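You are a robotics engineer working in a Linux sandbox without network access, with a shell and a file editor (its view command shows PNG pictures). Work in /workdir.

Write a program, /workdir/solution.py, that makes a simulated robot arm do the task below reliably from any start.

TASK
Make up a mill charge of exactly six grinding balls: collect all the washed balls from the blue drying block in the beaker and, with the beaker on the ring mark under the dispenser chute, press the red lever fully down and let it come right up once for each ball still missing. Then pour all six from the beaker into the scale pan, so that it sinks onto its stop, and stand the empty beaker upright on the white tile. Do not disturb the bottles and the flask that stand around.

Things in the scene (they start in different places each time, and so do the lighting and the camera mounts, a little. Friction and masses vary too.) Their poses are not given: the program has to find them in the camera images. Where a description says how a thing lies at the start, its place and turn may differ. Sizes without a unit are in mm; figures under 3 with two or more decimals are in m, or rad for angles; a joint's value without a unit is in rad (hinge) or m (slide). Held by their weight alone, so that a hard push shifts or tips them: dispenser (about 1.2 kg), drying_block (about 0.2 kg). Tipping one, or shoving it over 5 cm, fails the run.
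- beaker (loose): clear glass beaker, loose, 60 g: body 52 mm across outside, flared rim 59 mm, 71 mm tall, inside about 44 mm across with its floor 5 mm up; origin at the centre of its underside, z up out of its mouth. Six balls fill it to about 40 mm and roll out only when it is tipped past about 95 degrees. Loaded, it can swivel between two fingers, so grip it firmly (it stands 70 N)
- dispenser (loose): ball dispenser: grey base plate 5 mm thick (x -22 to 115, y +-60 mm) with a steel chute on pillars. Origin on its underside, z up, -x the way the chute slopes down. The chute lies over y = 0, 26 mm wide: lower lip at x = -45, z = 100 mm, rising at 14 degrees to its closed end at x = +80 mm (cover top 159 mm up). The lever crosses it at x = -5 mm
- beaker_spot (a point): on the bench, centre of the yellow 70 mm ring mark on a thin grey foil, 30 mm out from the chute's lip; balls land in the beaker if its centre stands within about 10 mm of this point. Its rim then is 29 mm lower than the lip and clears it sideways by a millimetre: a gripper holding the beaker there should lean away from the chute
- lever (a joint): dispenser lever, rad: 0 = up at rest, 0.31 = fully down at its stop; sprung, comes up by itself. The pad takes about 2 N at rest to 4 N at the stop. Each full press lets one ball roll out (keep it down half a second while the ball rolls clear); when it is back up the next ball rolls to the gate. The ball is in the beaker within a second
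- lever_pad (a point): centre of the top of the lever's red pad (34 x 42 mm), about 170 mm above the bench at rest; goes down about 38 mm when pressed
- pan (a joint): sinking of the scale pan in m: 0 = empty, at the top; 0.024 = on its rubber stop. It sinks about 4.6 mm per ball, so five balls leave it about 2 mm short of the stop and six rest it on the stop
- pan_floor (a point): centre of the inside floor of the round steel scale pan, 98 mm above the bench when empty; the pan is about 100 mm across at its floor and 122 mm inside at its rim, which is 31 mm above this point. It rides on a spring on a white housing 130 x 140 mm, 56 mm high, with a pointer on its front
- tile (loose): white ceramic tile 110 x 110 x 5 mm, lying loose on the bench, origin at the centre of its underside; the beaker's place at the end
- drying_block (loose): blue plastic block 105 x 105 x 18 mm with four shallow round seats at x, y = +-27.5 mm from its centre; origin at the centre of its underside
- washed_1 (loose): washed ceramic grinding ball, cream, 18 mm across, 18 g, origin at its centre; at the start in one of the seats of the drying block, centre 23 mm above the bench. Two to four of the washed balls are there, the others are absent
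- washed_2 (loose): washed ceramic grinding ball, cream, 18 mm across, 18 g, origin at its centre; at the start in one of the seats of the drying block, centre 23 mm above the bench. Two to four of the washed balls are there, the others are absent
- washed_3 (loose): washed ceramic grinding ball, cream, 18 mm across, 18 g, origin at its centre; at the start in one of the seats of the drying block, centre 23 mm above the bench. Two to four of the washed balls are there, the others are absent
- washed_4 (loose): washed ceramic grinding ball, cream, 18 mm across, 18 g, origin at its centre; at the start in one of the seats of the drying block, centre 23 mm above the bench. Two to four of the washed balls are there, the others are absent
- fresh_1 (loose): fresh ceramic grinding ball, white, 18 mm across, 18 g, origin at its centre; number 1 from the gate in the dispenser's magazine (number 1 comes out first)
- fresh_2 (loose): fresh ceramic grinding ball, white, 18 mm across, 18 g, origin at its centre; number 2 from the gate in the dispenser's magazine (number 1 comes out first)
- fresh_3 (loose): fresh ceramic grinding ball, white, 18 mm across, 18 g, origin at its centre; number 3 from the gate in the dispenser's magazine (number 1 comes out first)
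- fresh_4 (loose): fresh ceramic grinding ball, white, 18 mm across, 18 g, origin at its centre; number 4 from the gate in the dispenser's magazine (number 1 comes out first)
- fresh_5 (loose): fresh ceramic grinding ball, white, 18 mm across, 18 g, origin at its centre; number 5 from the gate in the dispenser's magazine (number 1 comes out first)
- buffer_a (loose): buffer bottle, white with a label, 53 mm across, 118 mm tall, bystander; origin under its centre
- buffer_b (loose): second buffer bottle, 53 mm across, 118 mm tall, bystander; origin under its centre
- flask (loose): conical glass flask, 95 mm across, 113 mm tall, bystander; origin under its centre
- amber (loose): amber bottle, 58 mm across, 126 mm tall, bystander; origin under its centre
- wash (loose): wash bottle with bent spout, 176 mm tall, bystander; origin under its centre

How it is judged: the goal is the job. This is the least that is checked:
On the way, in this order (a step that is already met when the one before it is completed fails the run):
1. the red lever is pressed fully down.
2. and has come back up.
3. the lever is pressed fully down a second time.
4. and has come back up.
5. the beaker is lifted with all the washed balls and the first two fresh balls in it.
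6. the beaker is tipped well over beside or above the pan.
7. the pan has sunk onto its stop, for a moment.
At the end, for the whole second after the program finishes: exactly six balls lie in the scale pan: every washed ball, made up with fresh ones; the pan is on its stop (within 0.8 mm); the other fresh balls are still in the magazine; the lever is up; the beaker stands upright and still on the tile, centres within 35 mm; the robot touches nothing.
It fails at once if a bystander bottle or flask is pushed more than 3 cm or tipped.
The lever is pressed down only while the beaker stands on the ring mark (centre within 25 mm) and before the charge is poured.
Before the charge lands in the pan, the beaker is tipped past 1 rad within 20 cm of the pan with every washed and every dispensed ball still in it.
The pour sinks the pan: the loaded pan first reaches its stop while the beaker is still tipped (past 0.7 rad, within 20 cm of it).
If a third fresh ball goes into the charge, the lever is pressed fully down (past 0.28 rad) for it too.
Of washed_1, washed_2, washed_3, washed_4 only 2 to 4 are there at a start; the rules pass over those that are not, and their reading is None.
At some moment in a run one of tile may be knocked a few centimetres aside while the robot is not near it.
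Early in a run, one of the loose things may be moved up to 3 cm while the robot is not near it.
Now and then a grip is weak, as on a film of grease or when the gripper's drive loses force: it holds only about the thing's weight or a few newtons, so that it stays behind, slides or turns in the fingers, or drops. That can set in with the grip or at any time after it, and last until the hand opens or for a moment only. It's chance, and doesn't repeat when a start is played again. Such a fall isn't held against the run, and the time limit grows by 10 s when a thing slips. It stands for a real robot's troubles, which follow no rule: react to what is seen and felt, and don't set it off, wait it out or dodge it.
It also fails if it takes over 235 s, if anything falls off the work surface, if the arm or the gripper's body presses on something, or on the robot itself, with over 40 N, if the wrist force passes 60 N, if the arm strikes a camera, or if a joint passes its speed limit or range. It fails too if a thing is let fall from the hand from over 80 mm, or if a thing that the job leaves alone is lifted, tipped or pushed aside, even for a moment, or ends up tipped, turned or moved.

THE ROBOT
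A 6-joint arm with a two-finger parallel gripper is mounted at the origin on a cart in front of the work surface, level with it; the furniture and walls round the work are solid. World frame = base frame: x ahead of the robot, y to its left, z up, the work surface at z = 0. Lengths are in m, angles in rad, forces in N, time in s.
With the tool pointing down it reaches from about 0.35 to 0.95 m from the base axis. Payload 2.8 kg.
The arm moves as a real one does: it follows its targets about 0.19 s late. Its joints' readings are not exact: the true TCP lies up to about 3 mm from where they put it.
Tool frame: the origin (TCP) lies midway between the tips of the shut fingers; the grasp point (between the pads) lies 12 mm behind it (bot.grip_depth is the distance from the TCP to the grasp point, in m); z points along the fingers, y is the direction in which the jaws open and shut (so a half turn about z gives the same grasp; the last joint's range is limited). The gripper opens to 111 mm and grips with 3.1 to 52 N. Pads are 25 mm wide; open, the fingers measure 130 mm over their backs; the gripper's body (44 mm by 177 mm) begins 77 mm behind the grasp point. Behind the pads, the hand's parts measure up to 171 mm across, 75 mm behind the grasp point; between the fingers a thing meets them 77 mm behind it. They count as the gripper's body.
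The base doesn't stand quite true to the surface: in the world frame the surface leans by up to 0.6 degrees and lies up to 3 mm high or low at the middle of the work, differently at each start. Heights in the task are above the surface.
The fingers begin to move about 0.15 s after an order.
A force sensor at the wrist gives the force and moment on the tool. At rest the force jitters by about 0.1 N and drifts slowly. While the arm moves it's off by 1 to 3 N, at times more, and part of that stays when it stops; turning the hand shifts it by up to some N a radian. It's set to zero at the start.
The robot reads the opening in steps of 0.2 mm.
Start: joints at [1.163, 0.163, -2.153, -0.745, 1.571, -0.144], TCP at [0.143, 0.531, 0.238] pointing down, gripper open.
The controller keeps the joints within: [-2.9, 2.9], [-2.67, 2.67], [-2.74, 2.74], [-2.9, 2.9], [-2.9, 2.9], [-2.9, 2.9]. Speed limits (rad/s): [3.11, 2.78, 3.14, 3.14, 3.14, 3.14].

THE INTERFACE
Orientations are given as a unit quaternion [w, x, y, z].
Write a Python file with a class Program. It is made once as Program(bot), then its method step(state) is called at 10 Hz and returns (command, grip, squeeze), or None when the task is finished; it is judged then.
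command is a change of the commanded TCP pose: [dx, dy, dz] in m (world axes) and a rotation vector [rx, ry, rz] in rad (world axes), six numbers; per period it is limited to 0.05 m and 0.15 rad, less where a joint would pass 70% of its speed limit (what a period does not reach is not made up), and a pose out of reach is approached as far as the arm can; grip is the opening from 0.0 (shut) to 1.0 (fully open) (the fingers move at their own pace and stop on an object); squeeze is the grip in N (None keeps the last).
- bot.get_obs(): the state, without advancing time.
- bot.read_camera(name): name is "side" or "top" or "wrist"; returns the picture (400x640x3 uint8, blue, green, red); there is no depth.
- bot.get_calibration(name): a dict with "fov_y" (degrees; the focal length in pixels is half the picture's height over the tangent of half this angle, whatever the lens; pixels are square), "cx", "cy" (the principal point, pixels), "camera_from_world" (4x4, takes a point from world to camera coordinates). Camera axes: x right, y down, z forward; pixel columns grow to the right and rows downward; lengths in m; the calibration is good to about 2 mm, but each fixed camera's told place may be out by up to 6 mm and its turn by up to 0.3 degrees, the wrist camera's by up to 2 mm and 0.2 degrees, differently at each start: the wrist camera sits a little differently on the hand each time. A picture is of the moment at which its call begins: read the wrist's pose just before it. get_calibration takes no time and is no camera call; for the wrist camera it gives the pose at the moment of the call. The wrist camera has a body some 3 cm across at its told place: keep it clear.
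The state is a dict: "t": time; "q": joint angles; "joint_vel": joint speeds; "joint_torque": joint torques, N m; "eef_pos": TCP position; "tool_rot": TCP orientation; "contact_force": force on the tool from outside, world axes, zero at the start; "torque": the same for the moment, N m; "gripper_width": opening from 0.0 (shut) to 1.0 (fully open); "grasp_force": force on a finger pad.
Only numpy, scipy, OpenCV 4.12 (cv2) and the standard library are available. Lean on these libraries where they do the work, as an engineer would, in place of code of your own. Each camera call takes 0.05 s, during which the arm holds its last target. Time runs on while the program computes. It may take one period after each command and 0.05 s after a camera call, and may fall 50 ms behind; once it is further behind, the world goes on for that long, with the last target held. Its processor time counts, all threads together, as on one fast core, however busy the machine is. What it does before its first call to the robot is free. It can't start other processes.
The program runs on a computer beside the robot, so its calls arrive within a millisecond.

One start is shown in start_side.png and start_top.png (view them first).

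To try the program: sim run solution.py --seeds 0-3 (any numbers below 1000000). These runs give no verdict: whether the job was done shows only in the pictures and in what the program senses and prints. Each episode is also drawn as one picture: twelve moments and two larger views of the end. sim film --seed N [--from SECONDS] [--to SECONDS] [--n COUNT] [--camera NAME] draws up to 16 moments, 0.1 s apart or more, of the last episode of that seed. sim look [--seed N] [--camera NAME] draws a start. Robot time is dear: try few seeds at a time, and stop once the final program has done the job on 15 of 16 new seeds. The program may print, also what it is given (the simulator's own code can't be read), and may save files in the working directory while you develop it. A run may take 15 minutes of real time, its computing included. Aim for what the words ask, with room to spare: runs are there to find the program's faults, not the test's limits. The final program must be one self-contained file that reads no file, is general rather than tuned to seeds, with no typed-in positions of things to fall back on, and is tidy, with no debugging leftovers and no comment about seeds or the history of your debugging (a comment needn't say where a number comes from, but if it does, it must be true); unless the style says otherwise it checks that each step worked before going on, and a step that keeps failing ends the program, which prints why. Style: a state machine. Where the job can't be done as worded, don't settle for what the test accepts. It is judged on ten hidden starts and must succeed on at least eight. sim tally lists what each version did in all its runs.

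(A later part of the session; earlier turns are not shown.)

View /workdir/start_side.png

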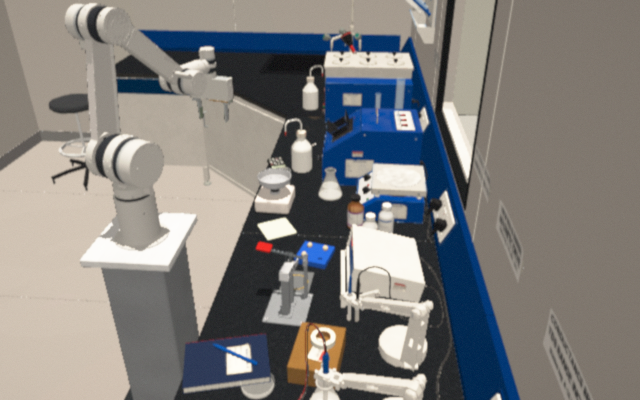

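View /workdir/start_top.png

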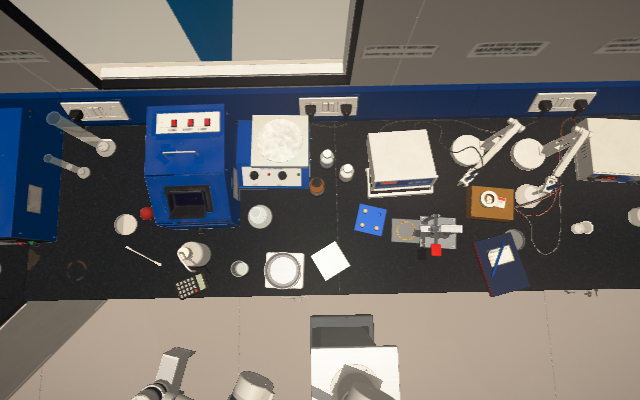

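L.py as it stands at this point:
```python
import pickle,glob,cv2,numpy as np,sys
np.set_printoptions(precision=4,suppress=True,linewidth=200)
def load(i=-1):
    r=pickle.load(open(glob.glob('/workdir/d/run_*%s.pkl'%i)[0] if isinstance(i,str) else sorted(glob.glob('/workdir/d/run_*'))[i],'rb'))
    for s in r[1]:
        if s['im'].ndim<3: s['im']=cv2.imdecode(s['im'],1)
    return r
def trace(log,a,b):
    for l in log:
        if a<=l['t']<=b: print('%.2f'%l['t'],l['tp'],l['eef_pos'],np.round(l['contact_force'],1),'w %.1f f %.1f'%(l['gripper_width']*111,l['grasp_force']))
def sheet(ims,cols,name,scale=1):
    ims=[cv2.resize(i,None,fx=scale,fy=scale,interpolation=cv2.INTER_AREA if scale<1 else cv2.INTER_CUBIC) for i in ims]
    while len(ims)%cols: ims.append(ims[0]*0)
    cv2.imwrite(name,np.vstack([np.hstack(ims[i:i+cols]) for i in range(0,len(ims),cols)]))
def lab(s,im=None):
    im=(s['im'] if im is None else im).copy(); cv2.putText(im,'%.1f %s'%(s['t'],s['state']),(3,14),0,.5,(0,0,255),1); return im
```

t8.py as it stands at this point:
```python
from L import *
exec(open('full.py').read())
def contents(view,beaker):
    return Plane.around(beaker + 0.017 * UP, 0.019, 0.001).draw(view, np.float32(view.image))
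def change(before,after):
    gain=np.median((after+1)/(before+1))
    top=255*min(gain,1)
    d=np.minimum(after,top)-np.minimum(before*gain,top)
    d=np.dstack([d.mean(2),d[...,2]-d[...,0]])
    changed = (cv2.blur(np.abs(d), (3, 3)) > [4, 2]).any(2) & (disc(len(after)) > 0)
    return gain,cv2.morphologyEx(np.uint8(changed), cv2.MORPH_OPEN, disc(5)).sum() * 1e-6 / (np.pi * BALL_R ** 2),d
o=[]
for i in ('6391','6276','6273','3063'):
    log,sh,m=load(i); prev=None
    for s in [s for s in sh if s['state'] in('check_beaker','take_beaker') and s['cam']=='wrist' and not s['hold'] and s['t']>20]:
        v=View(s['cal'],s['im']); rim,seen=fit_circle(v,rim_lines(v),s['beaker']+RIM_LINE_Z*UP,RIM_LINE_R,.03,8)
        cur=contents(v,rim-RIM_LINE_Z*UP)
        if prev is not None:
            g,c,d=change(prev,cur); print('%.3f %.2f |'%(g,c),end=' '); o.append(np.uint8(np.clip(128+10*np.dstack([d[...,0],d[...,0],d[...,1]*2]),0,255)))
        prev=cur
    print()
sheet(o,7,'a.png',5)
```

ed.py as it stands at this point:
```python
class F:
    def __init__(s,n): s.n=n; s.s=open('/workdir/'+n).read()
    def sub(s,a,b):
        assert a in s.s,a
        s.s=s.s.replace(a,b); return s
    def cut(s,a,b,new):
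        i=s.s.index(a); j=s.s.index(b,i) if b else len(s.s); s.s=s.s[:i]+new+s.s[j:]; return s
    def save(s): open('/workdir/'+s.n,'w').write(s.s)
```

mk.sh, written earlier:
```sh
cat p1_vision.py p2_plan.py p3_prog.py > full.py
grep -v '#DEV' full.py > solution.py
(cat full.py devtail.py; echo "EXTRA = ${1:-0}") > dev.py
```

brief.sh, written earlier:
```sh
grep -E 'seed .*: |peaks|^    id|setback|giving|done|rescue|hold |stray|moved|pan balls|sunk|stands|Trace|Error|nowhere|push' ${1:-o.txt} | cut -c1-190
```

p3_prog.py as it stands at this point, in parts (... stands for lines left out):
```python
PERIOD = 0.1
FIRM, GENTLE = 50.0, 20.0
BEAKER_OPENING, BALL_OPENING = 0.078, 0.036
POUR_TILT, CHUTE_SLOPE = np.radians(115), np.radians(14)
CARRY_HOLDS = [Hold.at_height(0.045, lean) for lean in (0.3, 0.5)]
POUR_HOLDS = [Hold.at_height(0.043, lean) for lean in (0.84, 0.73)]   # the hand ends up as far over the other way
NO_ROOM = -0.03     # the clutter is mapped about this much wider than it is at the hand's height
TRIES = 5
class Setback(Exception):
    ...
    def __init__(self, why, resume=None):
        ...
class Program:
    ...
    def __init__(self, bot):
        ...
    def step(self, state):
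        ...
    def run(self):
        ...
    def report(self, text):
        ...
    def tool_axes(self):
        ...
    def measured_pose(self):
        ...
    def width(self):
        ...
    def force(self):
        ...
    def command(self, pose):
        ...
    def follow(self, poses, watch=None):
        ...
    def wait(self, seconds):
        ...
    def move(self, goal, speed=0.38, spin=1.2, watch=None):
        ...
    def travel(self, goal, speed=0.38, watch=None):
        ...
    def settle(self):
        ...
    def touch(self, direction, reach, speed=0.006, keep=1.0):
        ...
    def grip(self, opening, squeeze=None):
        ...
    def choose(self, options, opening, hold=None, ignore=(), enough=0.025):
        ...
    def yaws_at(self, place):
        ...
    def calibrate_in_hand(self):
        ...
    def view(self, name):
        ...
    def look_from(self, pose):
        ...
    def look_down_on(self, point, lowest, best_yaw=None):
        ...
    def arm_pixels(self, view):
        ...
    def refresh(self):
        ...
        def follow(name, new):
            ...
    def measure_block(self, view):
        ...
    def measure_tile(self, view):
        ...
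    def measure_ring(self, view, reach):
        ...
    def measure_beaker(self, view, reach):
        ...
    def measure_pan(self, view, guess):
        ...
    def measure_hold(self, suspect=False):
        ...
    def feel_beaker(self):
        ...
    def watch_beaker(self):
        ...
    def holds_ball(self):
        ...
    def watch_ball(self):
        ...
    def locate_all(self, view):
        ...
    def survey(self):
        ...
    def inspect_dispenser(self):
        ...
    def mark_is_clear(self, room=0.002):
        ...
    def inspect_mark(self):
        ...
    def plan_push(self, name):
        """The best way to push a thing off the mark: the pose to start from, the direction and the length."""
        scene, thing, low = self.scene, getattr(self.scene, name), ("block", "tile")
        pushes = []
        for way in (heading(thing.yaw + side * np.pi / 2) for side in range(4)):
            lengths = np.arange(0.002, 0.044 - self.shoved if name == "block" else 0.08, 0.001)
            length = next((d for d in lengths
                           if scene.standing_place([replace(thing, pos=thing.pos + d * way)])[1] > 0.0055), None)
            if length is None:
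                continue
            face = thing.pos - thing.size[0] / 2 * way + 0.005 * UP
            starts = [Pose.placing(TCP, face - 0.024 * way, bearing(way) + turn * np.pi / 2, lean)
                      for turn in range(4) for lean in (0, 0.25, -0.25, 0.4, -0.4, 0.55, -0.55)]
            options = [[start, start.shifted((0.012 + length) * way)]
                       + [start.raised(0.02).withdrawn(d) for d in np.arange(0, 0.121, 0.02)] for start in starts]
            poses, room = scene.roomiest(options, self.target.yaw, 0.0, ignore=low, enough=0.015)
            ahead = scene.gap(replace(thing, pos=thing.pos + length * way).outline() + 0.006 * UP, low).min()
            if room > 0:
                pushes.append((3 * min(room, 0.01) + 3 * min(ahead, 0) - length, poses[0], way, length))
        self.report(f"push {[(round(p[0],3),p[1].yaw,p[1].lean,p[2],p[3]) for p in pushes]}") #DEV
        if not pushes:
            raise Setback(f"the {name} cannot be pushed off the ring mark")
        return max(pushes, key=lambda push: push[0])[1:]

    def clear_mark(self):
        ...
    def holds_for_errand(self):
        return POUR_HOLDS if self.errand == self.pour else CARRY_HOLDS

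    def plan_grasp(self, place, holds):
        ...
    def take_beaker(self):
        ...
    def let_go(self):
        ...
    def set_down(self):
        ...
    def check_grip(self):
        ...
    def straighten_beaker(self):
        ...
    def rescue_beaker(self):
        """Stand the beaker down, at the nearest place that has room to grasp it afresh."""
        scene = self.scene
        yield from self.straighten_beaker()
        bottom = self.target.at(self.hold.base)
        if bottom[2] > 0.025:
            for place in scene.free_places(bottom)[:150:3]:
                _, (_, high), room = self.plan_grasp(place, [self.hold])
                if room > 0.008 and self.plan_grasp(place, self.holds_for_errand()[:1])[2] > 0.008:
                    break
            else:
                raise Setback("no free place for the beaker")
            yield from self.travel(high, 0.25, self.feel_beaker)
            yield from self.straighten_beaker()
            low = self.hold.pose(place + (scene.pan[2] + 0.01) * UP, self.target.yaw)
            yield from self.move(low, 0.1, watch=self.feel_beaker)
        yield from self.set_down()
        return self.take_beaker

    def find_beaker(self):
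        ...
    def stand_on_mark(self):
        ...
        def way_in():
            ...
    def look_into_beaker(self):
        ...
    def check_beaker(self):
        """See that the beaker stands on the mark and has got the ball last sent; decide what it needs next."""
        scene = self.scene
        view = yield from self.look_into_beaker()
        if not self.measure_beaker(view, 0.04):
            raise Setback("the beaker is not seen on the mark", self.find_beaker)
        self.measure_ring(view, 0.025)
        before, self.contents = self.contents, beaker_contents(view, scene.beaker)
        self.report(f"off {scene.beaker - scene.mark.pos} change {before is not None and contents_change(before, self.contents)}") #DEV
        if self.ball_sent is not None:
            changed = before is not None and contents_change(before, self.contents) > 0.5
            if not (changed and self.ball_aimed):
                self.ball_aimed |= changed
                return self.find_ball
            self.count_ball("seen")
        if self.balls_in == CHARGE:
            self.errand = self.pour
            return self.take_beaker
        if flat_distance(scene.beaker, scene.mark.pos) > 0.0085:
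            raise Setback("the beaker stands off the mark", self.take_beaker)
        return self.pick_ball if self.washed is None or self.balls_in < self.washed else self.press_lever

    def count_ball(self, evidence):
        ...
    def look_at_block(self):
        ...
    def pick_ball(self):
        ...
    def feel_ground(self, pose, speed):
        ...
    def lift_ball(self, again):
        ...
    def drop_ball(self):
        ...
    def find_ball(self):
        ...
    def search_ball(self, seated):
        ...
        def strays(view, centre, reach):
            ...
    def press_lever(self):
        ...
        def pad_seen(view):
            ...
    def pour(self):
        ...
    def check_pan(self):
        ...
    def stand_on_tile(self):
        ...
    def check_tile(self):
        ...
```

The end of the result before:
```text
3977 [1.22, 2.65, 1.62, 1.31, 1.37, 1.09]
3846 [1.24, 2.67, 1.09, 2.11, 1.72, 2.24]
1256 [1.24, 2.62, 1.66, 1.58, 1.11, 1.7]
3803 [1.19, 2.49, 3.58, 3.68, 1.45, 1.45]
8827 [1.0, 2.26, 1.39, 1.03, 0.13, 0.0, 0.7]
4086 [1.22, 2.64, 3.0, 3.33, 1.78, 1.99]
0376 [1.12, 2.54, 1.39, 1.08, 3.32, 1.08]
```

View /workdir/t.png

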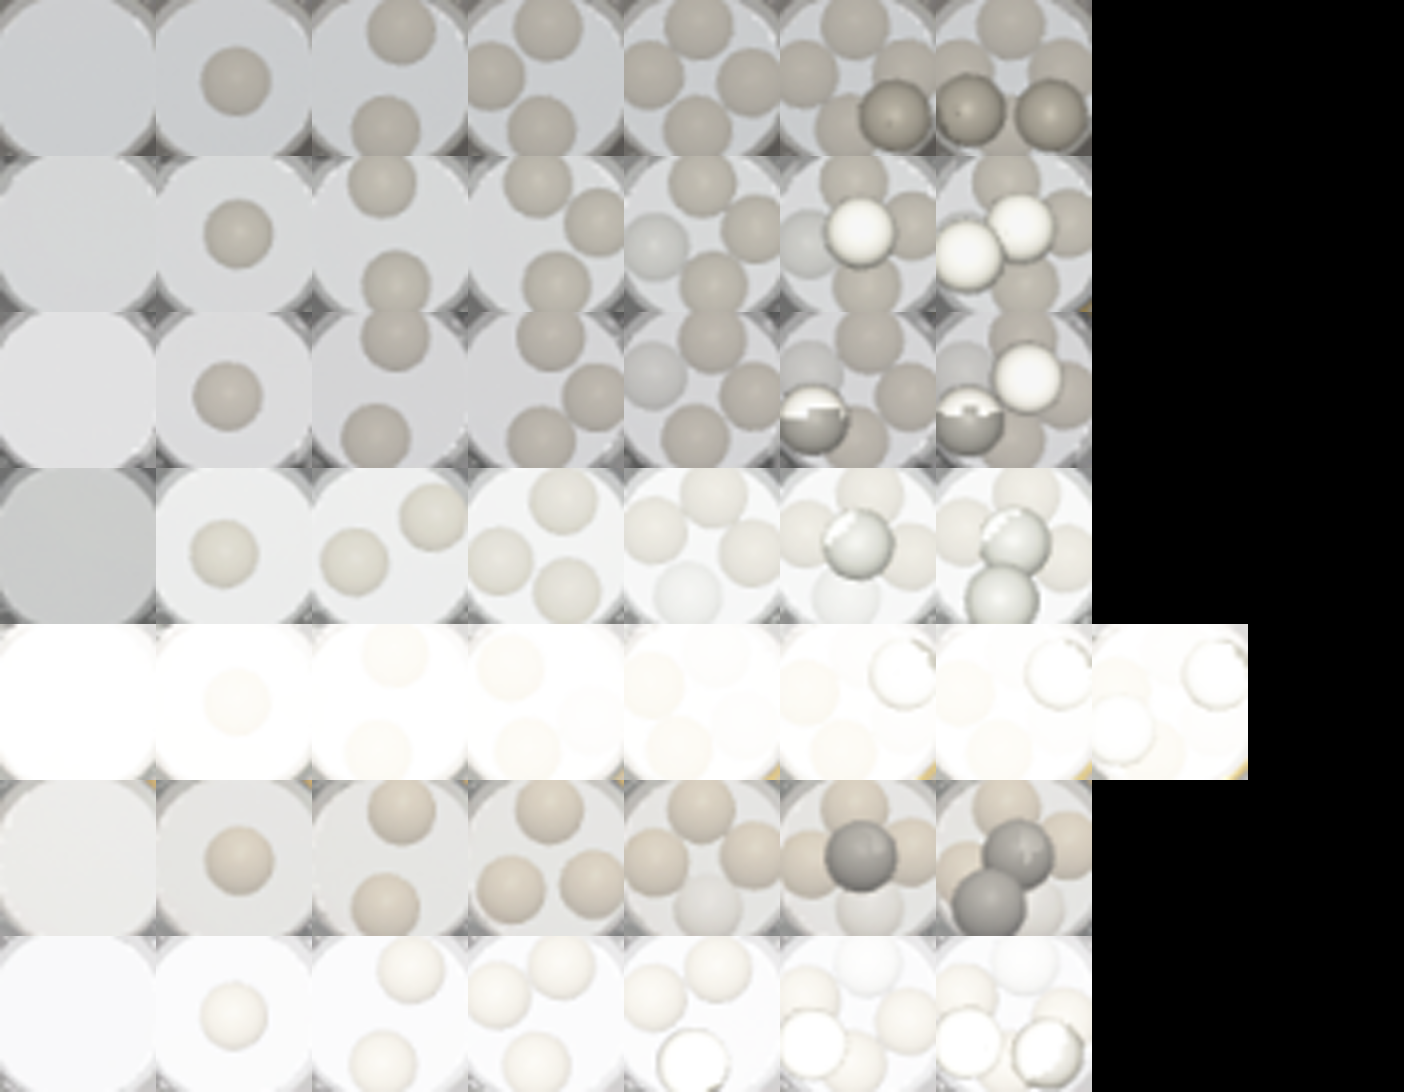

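```bash
cd /workdir && python mock.py 62 | tail -22; python mock.py 116 | tail -40;  python mock.py 109 | head -60; python -c "
from L import *
sheet([cv2.imread(f'tops/{s}.png')[130:310,230:530] for s in (62,116,109,92)],2,'t.png',2.5)"
```

View /workdir/t.png

```text
   0.1 s  survey
   3.4 s  inspect_dispenser
   5.6 s  inspect_mark
   6.9 s  place room (array([ 0.57  , -0.2045,  0.    ]), np.float64(-0.007874067395253283))
   6.9 s  setback: something lies on the ring mark
   6.9 s  clear_mark
   6.9 s  push []
   6.9 s  setback: the block cannot be pushed off the ring mark
   6.9 s  clear_mark
   6.9 s  push []
   6.9 s  setback: the block cannot be pushed off the ring mark
   6.9 s  clear_mark
   6.9 s  push []
   6.9 s  setback: the block cannot be pushed off the ring mark
   6.9 s  clear_mark
   6.9 s  push []
   6.9 s  setback: the block cannot be pushed off the ring mark
   6.9 s  clear_mark
   6.9 s  push []
   6.9 s  giving up after 5 tries: the block cannot be pushed off the ring mark

62    6.9 s  giving up after 5 tries: the block cannot be pushe cpu 0.67 {} ['setback: something lies on the ring mark', 'setback: the block cannot be pushed off the ring mark'] 
  13.2 s  rescue [0.426 0.44  0.045] tilt 0.00 w 0.0520 f 50
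  15.8 s  down [0.426 0.44  0.004] [0.4262 0.4366 0.038 ]
  16.9 s  take_beaker
  18.0 s  grasp room 37 yaw -1.50 lean 0.30
  20.6 s  width 0.0520 f 50
  21.6 s  stand_on_mark
  21.6 s  room -1000 yaw -1.50 lean 0.30
  21.6 s  setback: no room for the hand
  21.6 s  rescue_beaker
  21.9 s  rescue [0.426 0.44  0.045] tilt 0.00 w 0.0520 f 50
  22.2 s  rescue [0.426 0.44  0.045] tilt 0.00 w 0.0520 f 50
  24.8 s  down [0.426 0.44  0.004] [0.4262 0.4366 0.038 ]
  25.9 s  take_beaker
  27.0 s  grasp room 37 yaw -1.50 lean 0.30
  29.6 s  width 0.0520 f 50
  30.6 s  stand_on_mark
  30.6 s  room -1000 yaw -1.50 lean 0.30
  30.6 s  setback: no room for the hand
  30.6 s  rescue_beaker
  30.9 s  rescue [0.426 0.44  0.045] tilt 0.00 w 0.0520 f 50
  31.2 s  rescue [0.426 0.44  0.045] tilt 0.00 w 0.0520 f 50
  33.8 s  down [0.426 0.44  0.004] [0.4262 0.4366 0.038 ]
  34.9 s  take_beaker
  36.0 s  grasp room 37 yaw -1.50 lean 0.30
  38.6 s  width 0.0520 f 50
  39.6 s  stand_on_mark
  39.6 s  room -1000 yaw -1.50 lean 0.30
  39.6 s  setback: no room for the hand
  39.6 s  rescue_beaker
  39.9 s  rescue [0.426 0.44  0.045] tilt 0.00 w 0.0520 f 50
  40.2 s  rescue [0.426 0.44  0.045] tilt 0.00 w 0.0520 f 50
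  42.8 s  down [0.426 0.44  0.004] [0.4262 0.4366 0.038 ]
  43.9 s  take_beaker
  45.0 s  grasp room 37 yaw -1.50 lean 0.30
  47.6 s  width 0.0520 f 50
  48.6 s  stand_on_mark
  48.6 s  room -1000 yaw -1.50 lean 0.30
  48.6 s  giving up after 5 tries: no room for the hand

116   48.6 s  giving up after 5 tries: no room for the hand cpu 0.66 {} ['setback: no room for the hand', 'setback: no room for the hand'] 
   0.1 s  survey
   3.4 s  inspect_dispenser
   6.2 s  inspect_mark
   6.2 s  place room (array([ 0.5999, -0.2239,  0.    ]), np.float64(0.07110487404989456))
   6.2 s  take_beaker
   9.5 s  grasp room 13 yaw 0.26 lean 0.30
  12.4 s  width 0.0520 f 50
  13.4 s  stand_on_mark
  13.4 s  room 0 yaw -1.14 lean 0.30
  18.7 s  room 0 yaw -1.14 lean 0.30
  22.9 s  down [ 0.5999 -0.2239  0.001 ] [ 0.6013 -0.227   0.035 ]
  24.0 s  check_beaker
  26.9 s  off [0. 0. 0.] change False
  26.9 s  pick_ball
  29.7 s  balls [array([0.5577, 0.0411, 0.023 ]), array([0.5031, 0.0483, 0.023 ]), array([0.5649, 0.0957, 0.023 ]), array([0.5103, 0.1029, 0.023 ])]
  29.7 s  room 83 yaw -1.74 lean 0.00
  33.1 s  ground [0.5577 0.0411 0.017 ] [0.5577 0.0411 0.023 ]
  33.9 s  width 0.0000 f 50
  34.9 s  drop_ball
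  34.9 s  room -7 yaw -2.27 lean 0.17
  39.9 s  check_beaker
  42.1 s  off [0. 0. 0.] change 1
  42.1 s  ball 1 is in the beaker (seen)
  42.1 s  pick_ball
  43.8 s  balls [array([0.5031, 0.0483, 0.023 ]), array([0.5649, 0.0957, 0.023 ]), array([0.5103, 0.1029, 0.023 ])]
  43.8 s  room 124 yaw -1.74 lean 0.00
  46.1 s  width 0.0000 f 50
  47.1 s  drop_ball
  47.1 s  room -7 yaw -2.27 lean 0.17
  52.2 s  check_beaker
  54.4 s  off [0. 0. 0.] change 1
  54.4 s  ball 2 is in the beaker (seen)
  54.4 s  pick_ball
  56.1 s  balls [array([0.5649, 0.0957, 0.023 ]), array([0.5103, 0.1029, 0.023 ])]
  56.1 s  room 53 yaw -1.74 lean 0.00
  58.2 s  width 0.0000 f 50
  59.2 s  drop_ball
  59.2 s  room -7 yaw -2.27 lean 0.17
  64.6 s  check_beaker
  66.8 s  off [0. 0. 0.] change 1
  66.8 s  ball 3 is in the beaker (seen)
  66.8 s  pick_ball
  68.5 s  balls [array([0.5103, 0.1029, 0.023 ])]
  68.5 s  room 87 yaw -1.74 lean 0.00
  70.7 s  width 0.0000 f 50
  71.7 s  drop_ball
  71.7 s  room -7 yaw -2.27 lean 0.17
  77.2 s  check_beaker
  79.4 s  off [0. 0. 0.] change 1
  79.4 s  ball 4 is in the beaker (seen)
  79.4 s  press_lever
  79.4 s  room 60 yaw -1.74 lean 0.24
  85.7 s  press 0.038 [0. 0. 0.] [0. 0. 0.]
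  88.6 s  check_beaker
  91.0 s  off [0. 0. 0.] change 1
  91.0 s  ball 5 is in the beaker (seen)
  91.0 s  press_lever
  91.0 s  room 60 yaw -1.74 lean 0.24
  97.3 s  press 0.038 [0. 0. 0.] [0. 0. 0.]
 100.2 s  check_beaker
```

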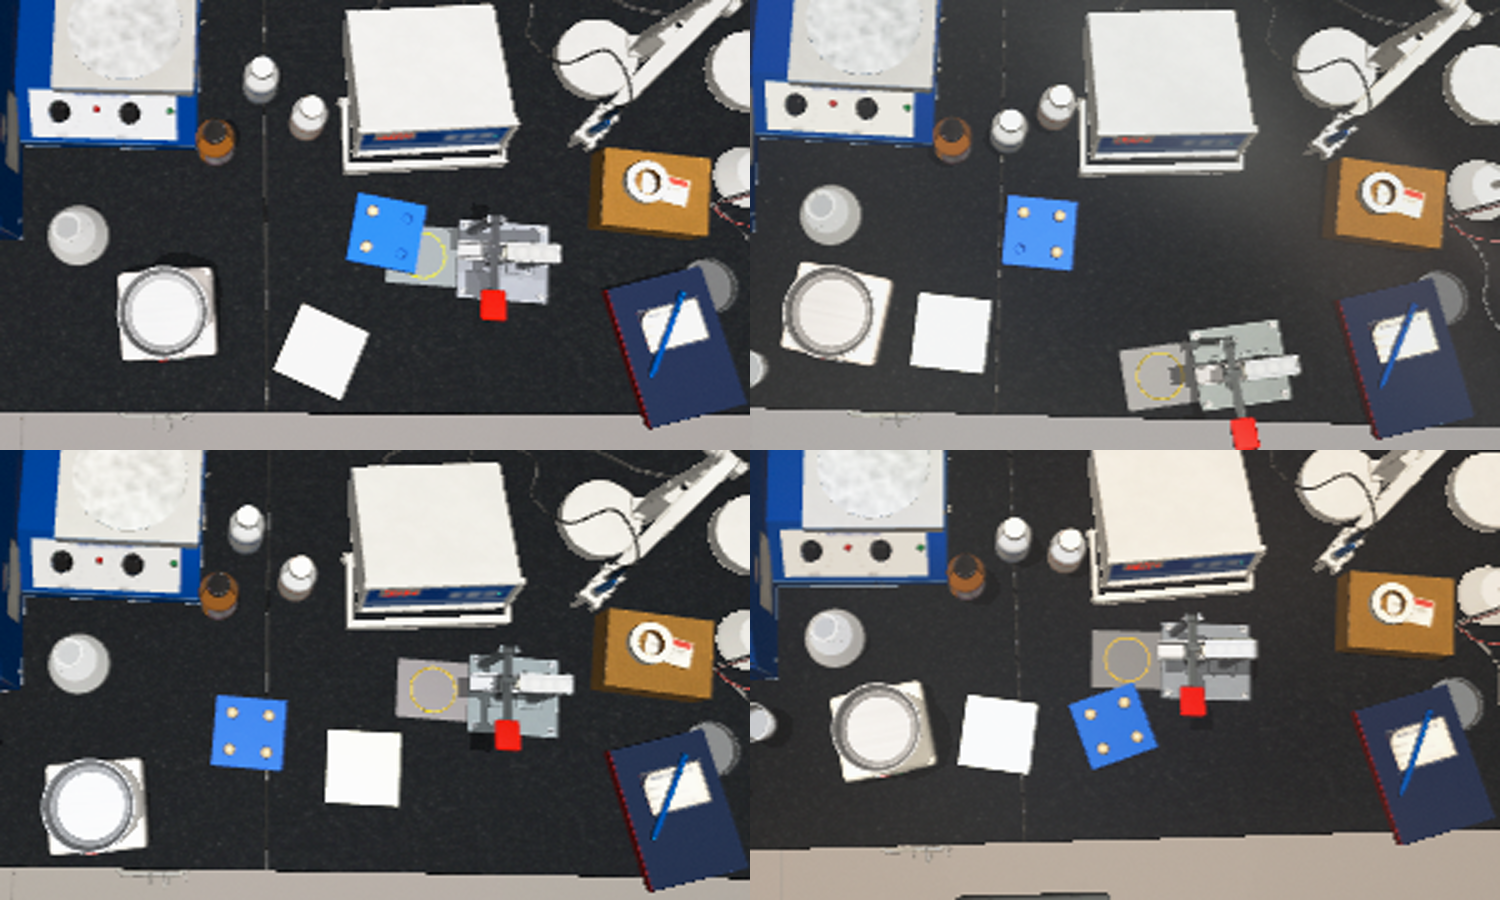

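```bash
cd /workdir && cat > t8.py <<'E'
from L import *
from full import *
log,shots=pickle.load(open(sorted(glob.glob('d/probe*'))[0],'rb')); cal=shots[0][1]
def P(s):
    p=Program.__new__(Program); p.locate_all(View(cal,cv2.imread(f'tops/{s}.png'))); p.shoved=0; p.target=Pose(TCP,-1.5); p.report=print; return p
p=P(116); sc=p.scene; print(sc.mark)
print(sorted(round(P(s).scene.mark.pos[0],3).item() for s in range(0,140,3))[:8])
for lean in (0.2,0.3,0.4,0.5,0.6,0.73,0.84):
    h=Hold.at_height(0.045,lean)
    print(lean,[(round(1000*min(arm_for(q)[3] for q in h.lifting(sc.mark.pos,y,sc.mark))),round(1000*min(arm_for(h.lifting(sc.mark.pos,y,sc.mark)[0].raised(r))[3] for r in (.06,.12,.18,.24))),round(1000*sc.clearance(h.lifting(sc.mark.pos,y,sc.mark),.078))) for y in p.yaws_at(sc.mark.pos)])
p=P(62); sc=p.scene
o=sc.roomiest
def r(*a,**k):
    x=o(*a,**k); print(x[1],x[0][0]); pose=x[0]; sp=hand_spheres(0,None); pts=np.array([q.at(sp[:,:3]) for q in pose]); print((sc.solid_gap(pts,('block','tile'))-sp[:,3]).min(),(sc.clutter_gap(pts)-sp[:,3]).min()); return x
sc.roomiest=r
try: p.plan_push('block')
except Setback: pass
E
python t8.py
```

```text
Solid(pos=array([ 0.39  , -0.1729,  0.    ]), height=0.0, size=(0.0, 0.0), yaw=np.float64(-1.5015926535897917), radius=0.034)
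[0.423, 0.429, 0.432, 0.446, 0.45, 0.466, 0.467, 0.47]
0.2 [(10, 25, 0), (3, 17, 11), (-4, 10, -1000), (-11, 4, -1000), (-17, -2, -1000), (-22, -8, -1000), (-26, -13, -1000), (-30, -16, -1000), (-33, -20, -1000)]
0.3 [(17, 30, 10), (6, 19, 15), (-4, 9, -1000), (-13, -1, -1000), (-20, -9, -1000), (-27, -16, -1000), (-32, -21, -1000), (-36, -26, -1000), (-39, -32, -1000)]
0.4 [(25, 36, 10), (11, 21, 15), (-2, 8, -1000), (-13, -3, -1000), (-21, -12, -1000), (-28, -22, -1000), (-32, -31, -1000), (-35, -39, -1000), (-38, -45, -1000)]
0.5 [(35, 43, 10), (17, 25, 15), (1, 9, 20), (-11, -4, -1000), (-20, -17, -1000), (-25, -29, -1000), (-27, -38, -1000), (-28, -45, -1000), (-33, -50, -1000)]
0.6 [(45, 51, 10), (24, 29, 15), (5, 11, 20), (-9, -5, -1000), (-17, -20, -1000), (-19, -31, -1000), (-19, -41, -1000), (-29, -51, -1000), (-37, -59, -1000)]
0.73 [(61, 63, 10), (34, 36, 15), (11, 15, 20), (-4, -6, -1000), (-9, -20, -1000), (-10, -34, -1000), (-21, -44, -1000), (-31, -51, -1000), (-39, -60, -1000)]
0.84 [(67, 76, 10), (45, 44, 15), (18, 18, 20), (2, -6, 26), (1, -22, 33), (-10, -33, -1000), (-33, -42, -1000), (-53, -52, -1000), (-65, -59, -1000)]
-0.00429136049747467 Pose(pos=array([ 0.59  , -0.2148,  0.005 ]), yaw=np.float64(-1.7815926535897924), lean=0.4)
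0.007942623022464644 -0.00429136049747467
push []
```

```bash
cd /workdir && python - <<'E'
from ed import F
F('p3_prog.py').sub('''        return POUR_HOLDS if self.errand == self.pour else CARRY_HOLDS
''','''        if self.errand == self.stand_on_mark:
            return [h for h in CARRY_HOLDS if self.plan_grasp(self.scene.mark.pos, [h])[2] > NO_ROOM] or CARRY_HOLDS
        return POUR_HOLDS if self.errand == self.pour else CARRY_HOLDS
''').sub('''        if bottom[2] > 0.025:
            for place''','''        if bottom[2] > 0.025:
            next_hold = self.holds_for_errand()[0]
            for place''').sub('self.plan_grasp(place, self.holds_for_errand()[:1])','self.plan_grasp(place, [next_hold])').sub('            if room > 0:\n','            if room > -0.008:\n').sub('''            changed = before is not None and contents_change(before, self.contents) > 0.5
''','''            least = 0.1 if self.ball_aimed else 0.5     # in glaring light a white ball shows only its outline
            changed = before is not None and contents_change(before, self.contents) > least
''').save()
E
sh mk.sh; python mock2.py 62 116 66 98 | cut -c1-200; sim run dev.py --seeds 100,102,105 > o.txt 2>&1; sh brief.sh
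```

```text
62  133.5 s  done: six balls in the pan, beaker on the tile cpu 0.64 {'clear_mark': -6} ['setback: something lies on the ring mark'] shove 0.014
116  132.6 s  done: six balls in the pan, beaker on the tile cpu 0.65 {} [] 
66  135.2 s  done: six balls in the pan, beaker on the tile cpu 0.64 {} ['setback: something lies on the ring mark'] shove 0.035
98  130.8 s  done: six balls in the pan, beaker on the tile cpu 0.65 {} ['setback: something lies on the ring mark'] shove 0.023
seed 100: ran (136.82 s, 1.52 s of it while the program computed)
  peaks (forces smoothed over 0.04 s; joint_speed as a share of its limit): {'wrist_N': 15.78, 'joint_speed': 0.42}
    id 1799228519289
      99.3 s  setback: the grip on the beaker is weak
      99.5 s  rescue_beaker
      99.8 s  hold 29 near [-0.0336 -0.0012  0.0195] 0.84 36 any [-0.0307 -0.0015  0.0255] 0.76 38
      99.8 s  rescue [ 0.5213 -0.2208  0.0039] tilt 0.00 w 0.0506 f 50
     119.5 s  hold 23 near [-0.0335 -0.0011  0.0209] 0.81 27 any [-0.0329 -0.0014  0.023 ] 0.79 27
    pan balls [0.97, 0.95, 0.88, 0.88, 0.71, 0.71, 0.31, 0.31]
     125.0 s  6 balls seen in the pan, which has sunk 23.8 mm
     125.0 s  the tile has moved
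     135.4 s  the beaker stands 2 mm from the tile's centre
     135.4 s  done: six balls in the pan, beaker on the tile
seed 102: ran (126.83 s, 1.53 s of it while the program computed)
  peaks (forces smoothed over 0.04 s; joint_speed as a share of its limit): {'wrist_N': 11.85, 'joint_speed': 0.45}
    id 1799228519232
      19.1 s  setback: the grip on the beaker is weak
      19.3 s  rescue_beaker
      19.6 s  hold 34 near [-0.0197 -0.0014  0.0313] 0.37 34 any [-0.0196 -0.0015  0.0314] 0.37 34
      19.6 s  rescue [0.4491 0.2863 0.1479] tilt 0.07 w 0.0544 f 16
      23.2 s  hold 37 near [-0.02   -0.0014  0.0316] 0.37 38 any [-0.0207 -0.0014  0.0316] 0.38 38
      23.2 s  rescue [0.49  0.184 0.045] tilt 0.00 w 0.0544 f 16
      46.2 s  setback: the beaker stands off the mark
      72.2 s  setback: the beaker stands off the mark
      85.0 s  setback: the beaker stands off the mark
      98.4 s  setback: the beaker stands off the mark
     101.9 s  hold 14 near [-0.0205 -0.003   0.0304] 0.40 26 any [-0.0069 -0.0027  0.0315] 0.20 24
     103.8 s  hold 23 near [-0.0209 -0.0045  0.0335] 0.40 24 any [-0.0298 -0.0049  0.0294] 0.56 26
     112.0 s  setback: the beaker stands off the mark
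     115.4 s  hold 13 near [-0.0162 -0.0017  0.0288] 0.36 22 any [-0.0154 -0.0006  0.0256] 0.36 22
     116.0 s  hold 14 near [-0.0159 -0.0016  0.0285] 0.36 23 any [-0.0168 -0.0031  0.0314] 0.35 24
     117.3 s  hold 21 near [-0.0159 -0.0013  0.0282] 0.36 22 any [-0.0287 -0.0046  0.0293] 0.54 24
     118.3 s  hold 24 near [-0.0162 -0.0022  0.0304] 0.35 25 any [-0.0184 -0.003   0.0307] 0.38 25
     125.5 s  giving up after 5 tries: the beaker stands off the mark
seed 105: ran (147.94 s, 1.59 s of it while the program computed)
  peaks (forces smoothed over 0.04 s; joint_speed as a share of its limit): {'wrist_N': 17.03, 'joint_speed': 0.38}
    id 1799228519302
     102.9 s  setback: the grip on the beaker is weak
     103.1 s  rescue_beaker
     103.4 s  hold 24 near [-0.0334  0.001   0.022 ] 0.86 40 any [-0.0333  0.0009  0.0219] 0.86 40
     103.4 s  rescue [ 0.552  -0.151   0.0067] tilt 0.02 w 0.0504 f 50
     111.4 s  setback: the grip on the beaker is weak
     111.6 s  rescue_beaker
     111.9 s  hold 26 near [-0.0342  0.0008  0.0192] 0.87 40 any [-0.0339  0.0009  0.0189] 0.87 40
     111.9 s  rescue [ 0.5505 -0.1514  0.0074] tilt 0.03 w 0.0504 f 50
    pan balls [0.96, 0.94, 0.94, 0.87, 0.79, 0.78, 0.35, 0.32]
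     136.7 s  6 balls seen in the pan, which has sunk 23.8 mm
     136.7 s  the tile has moved
     146.5 s  the beaker stands 2 mm from the tile's centre
     146.5 s  done: six balls in the pan, beaker on the tile
seed 100 drawn, picture: /workdir/pics/film_29_100.png
seed 102 drawn, picture: /workdir/pics/film_29_102.png
seed 105 drawn, picture: /workdir/pics/film_29_105.png
```

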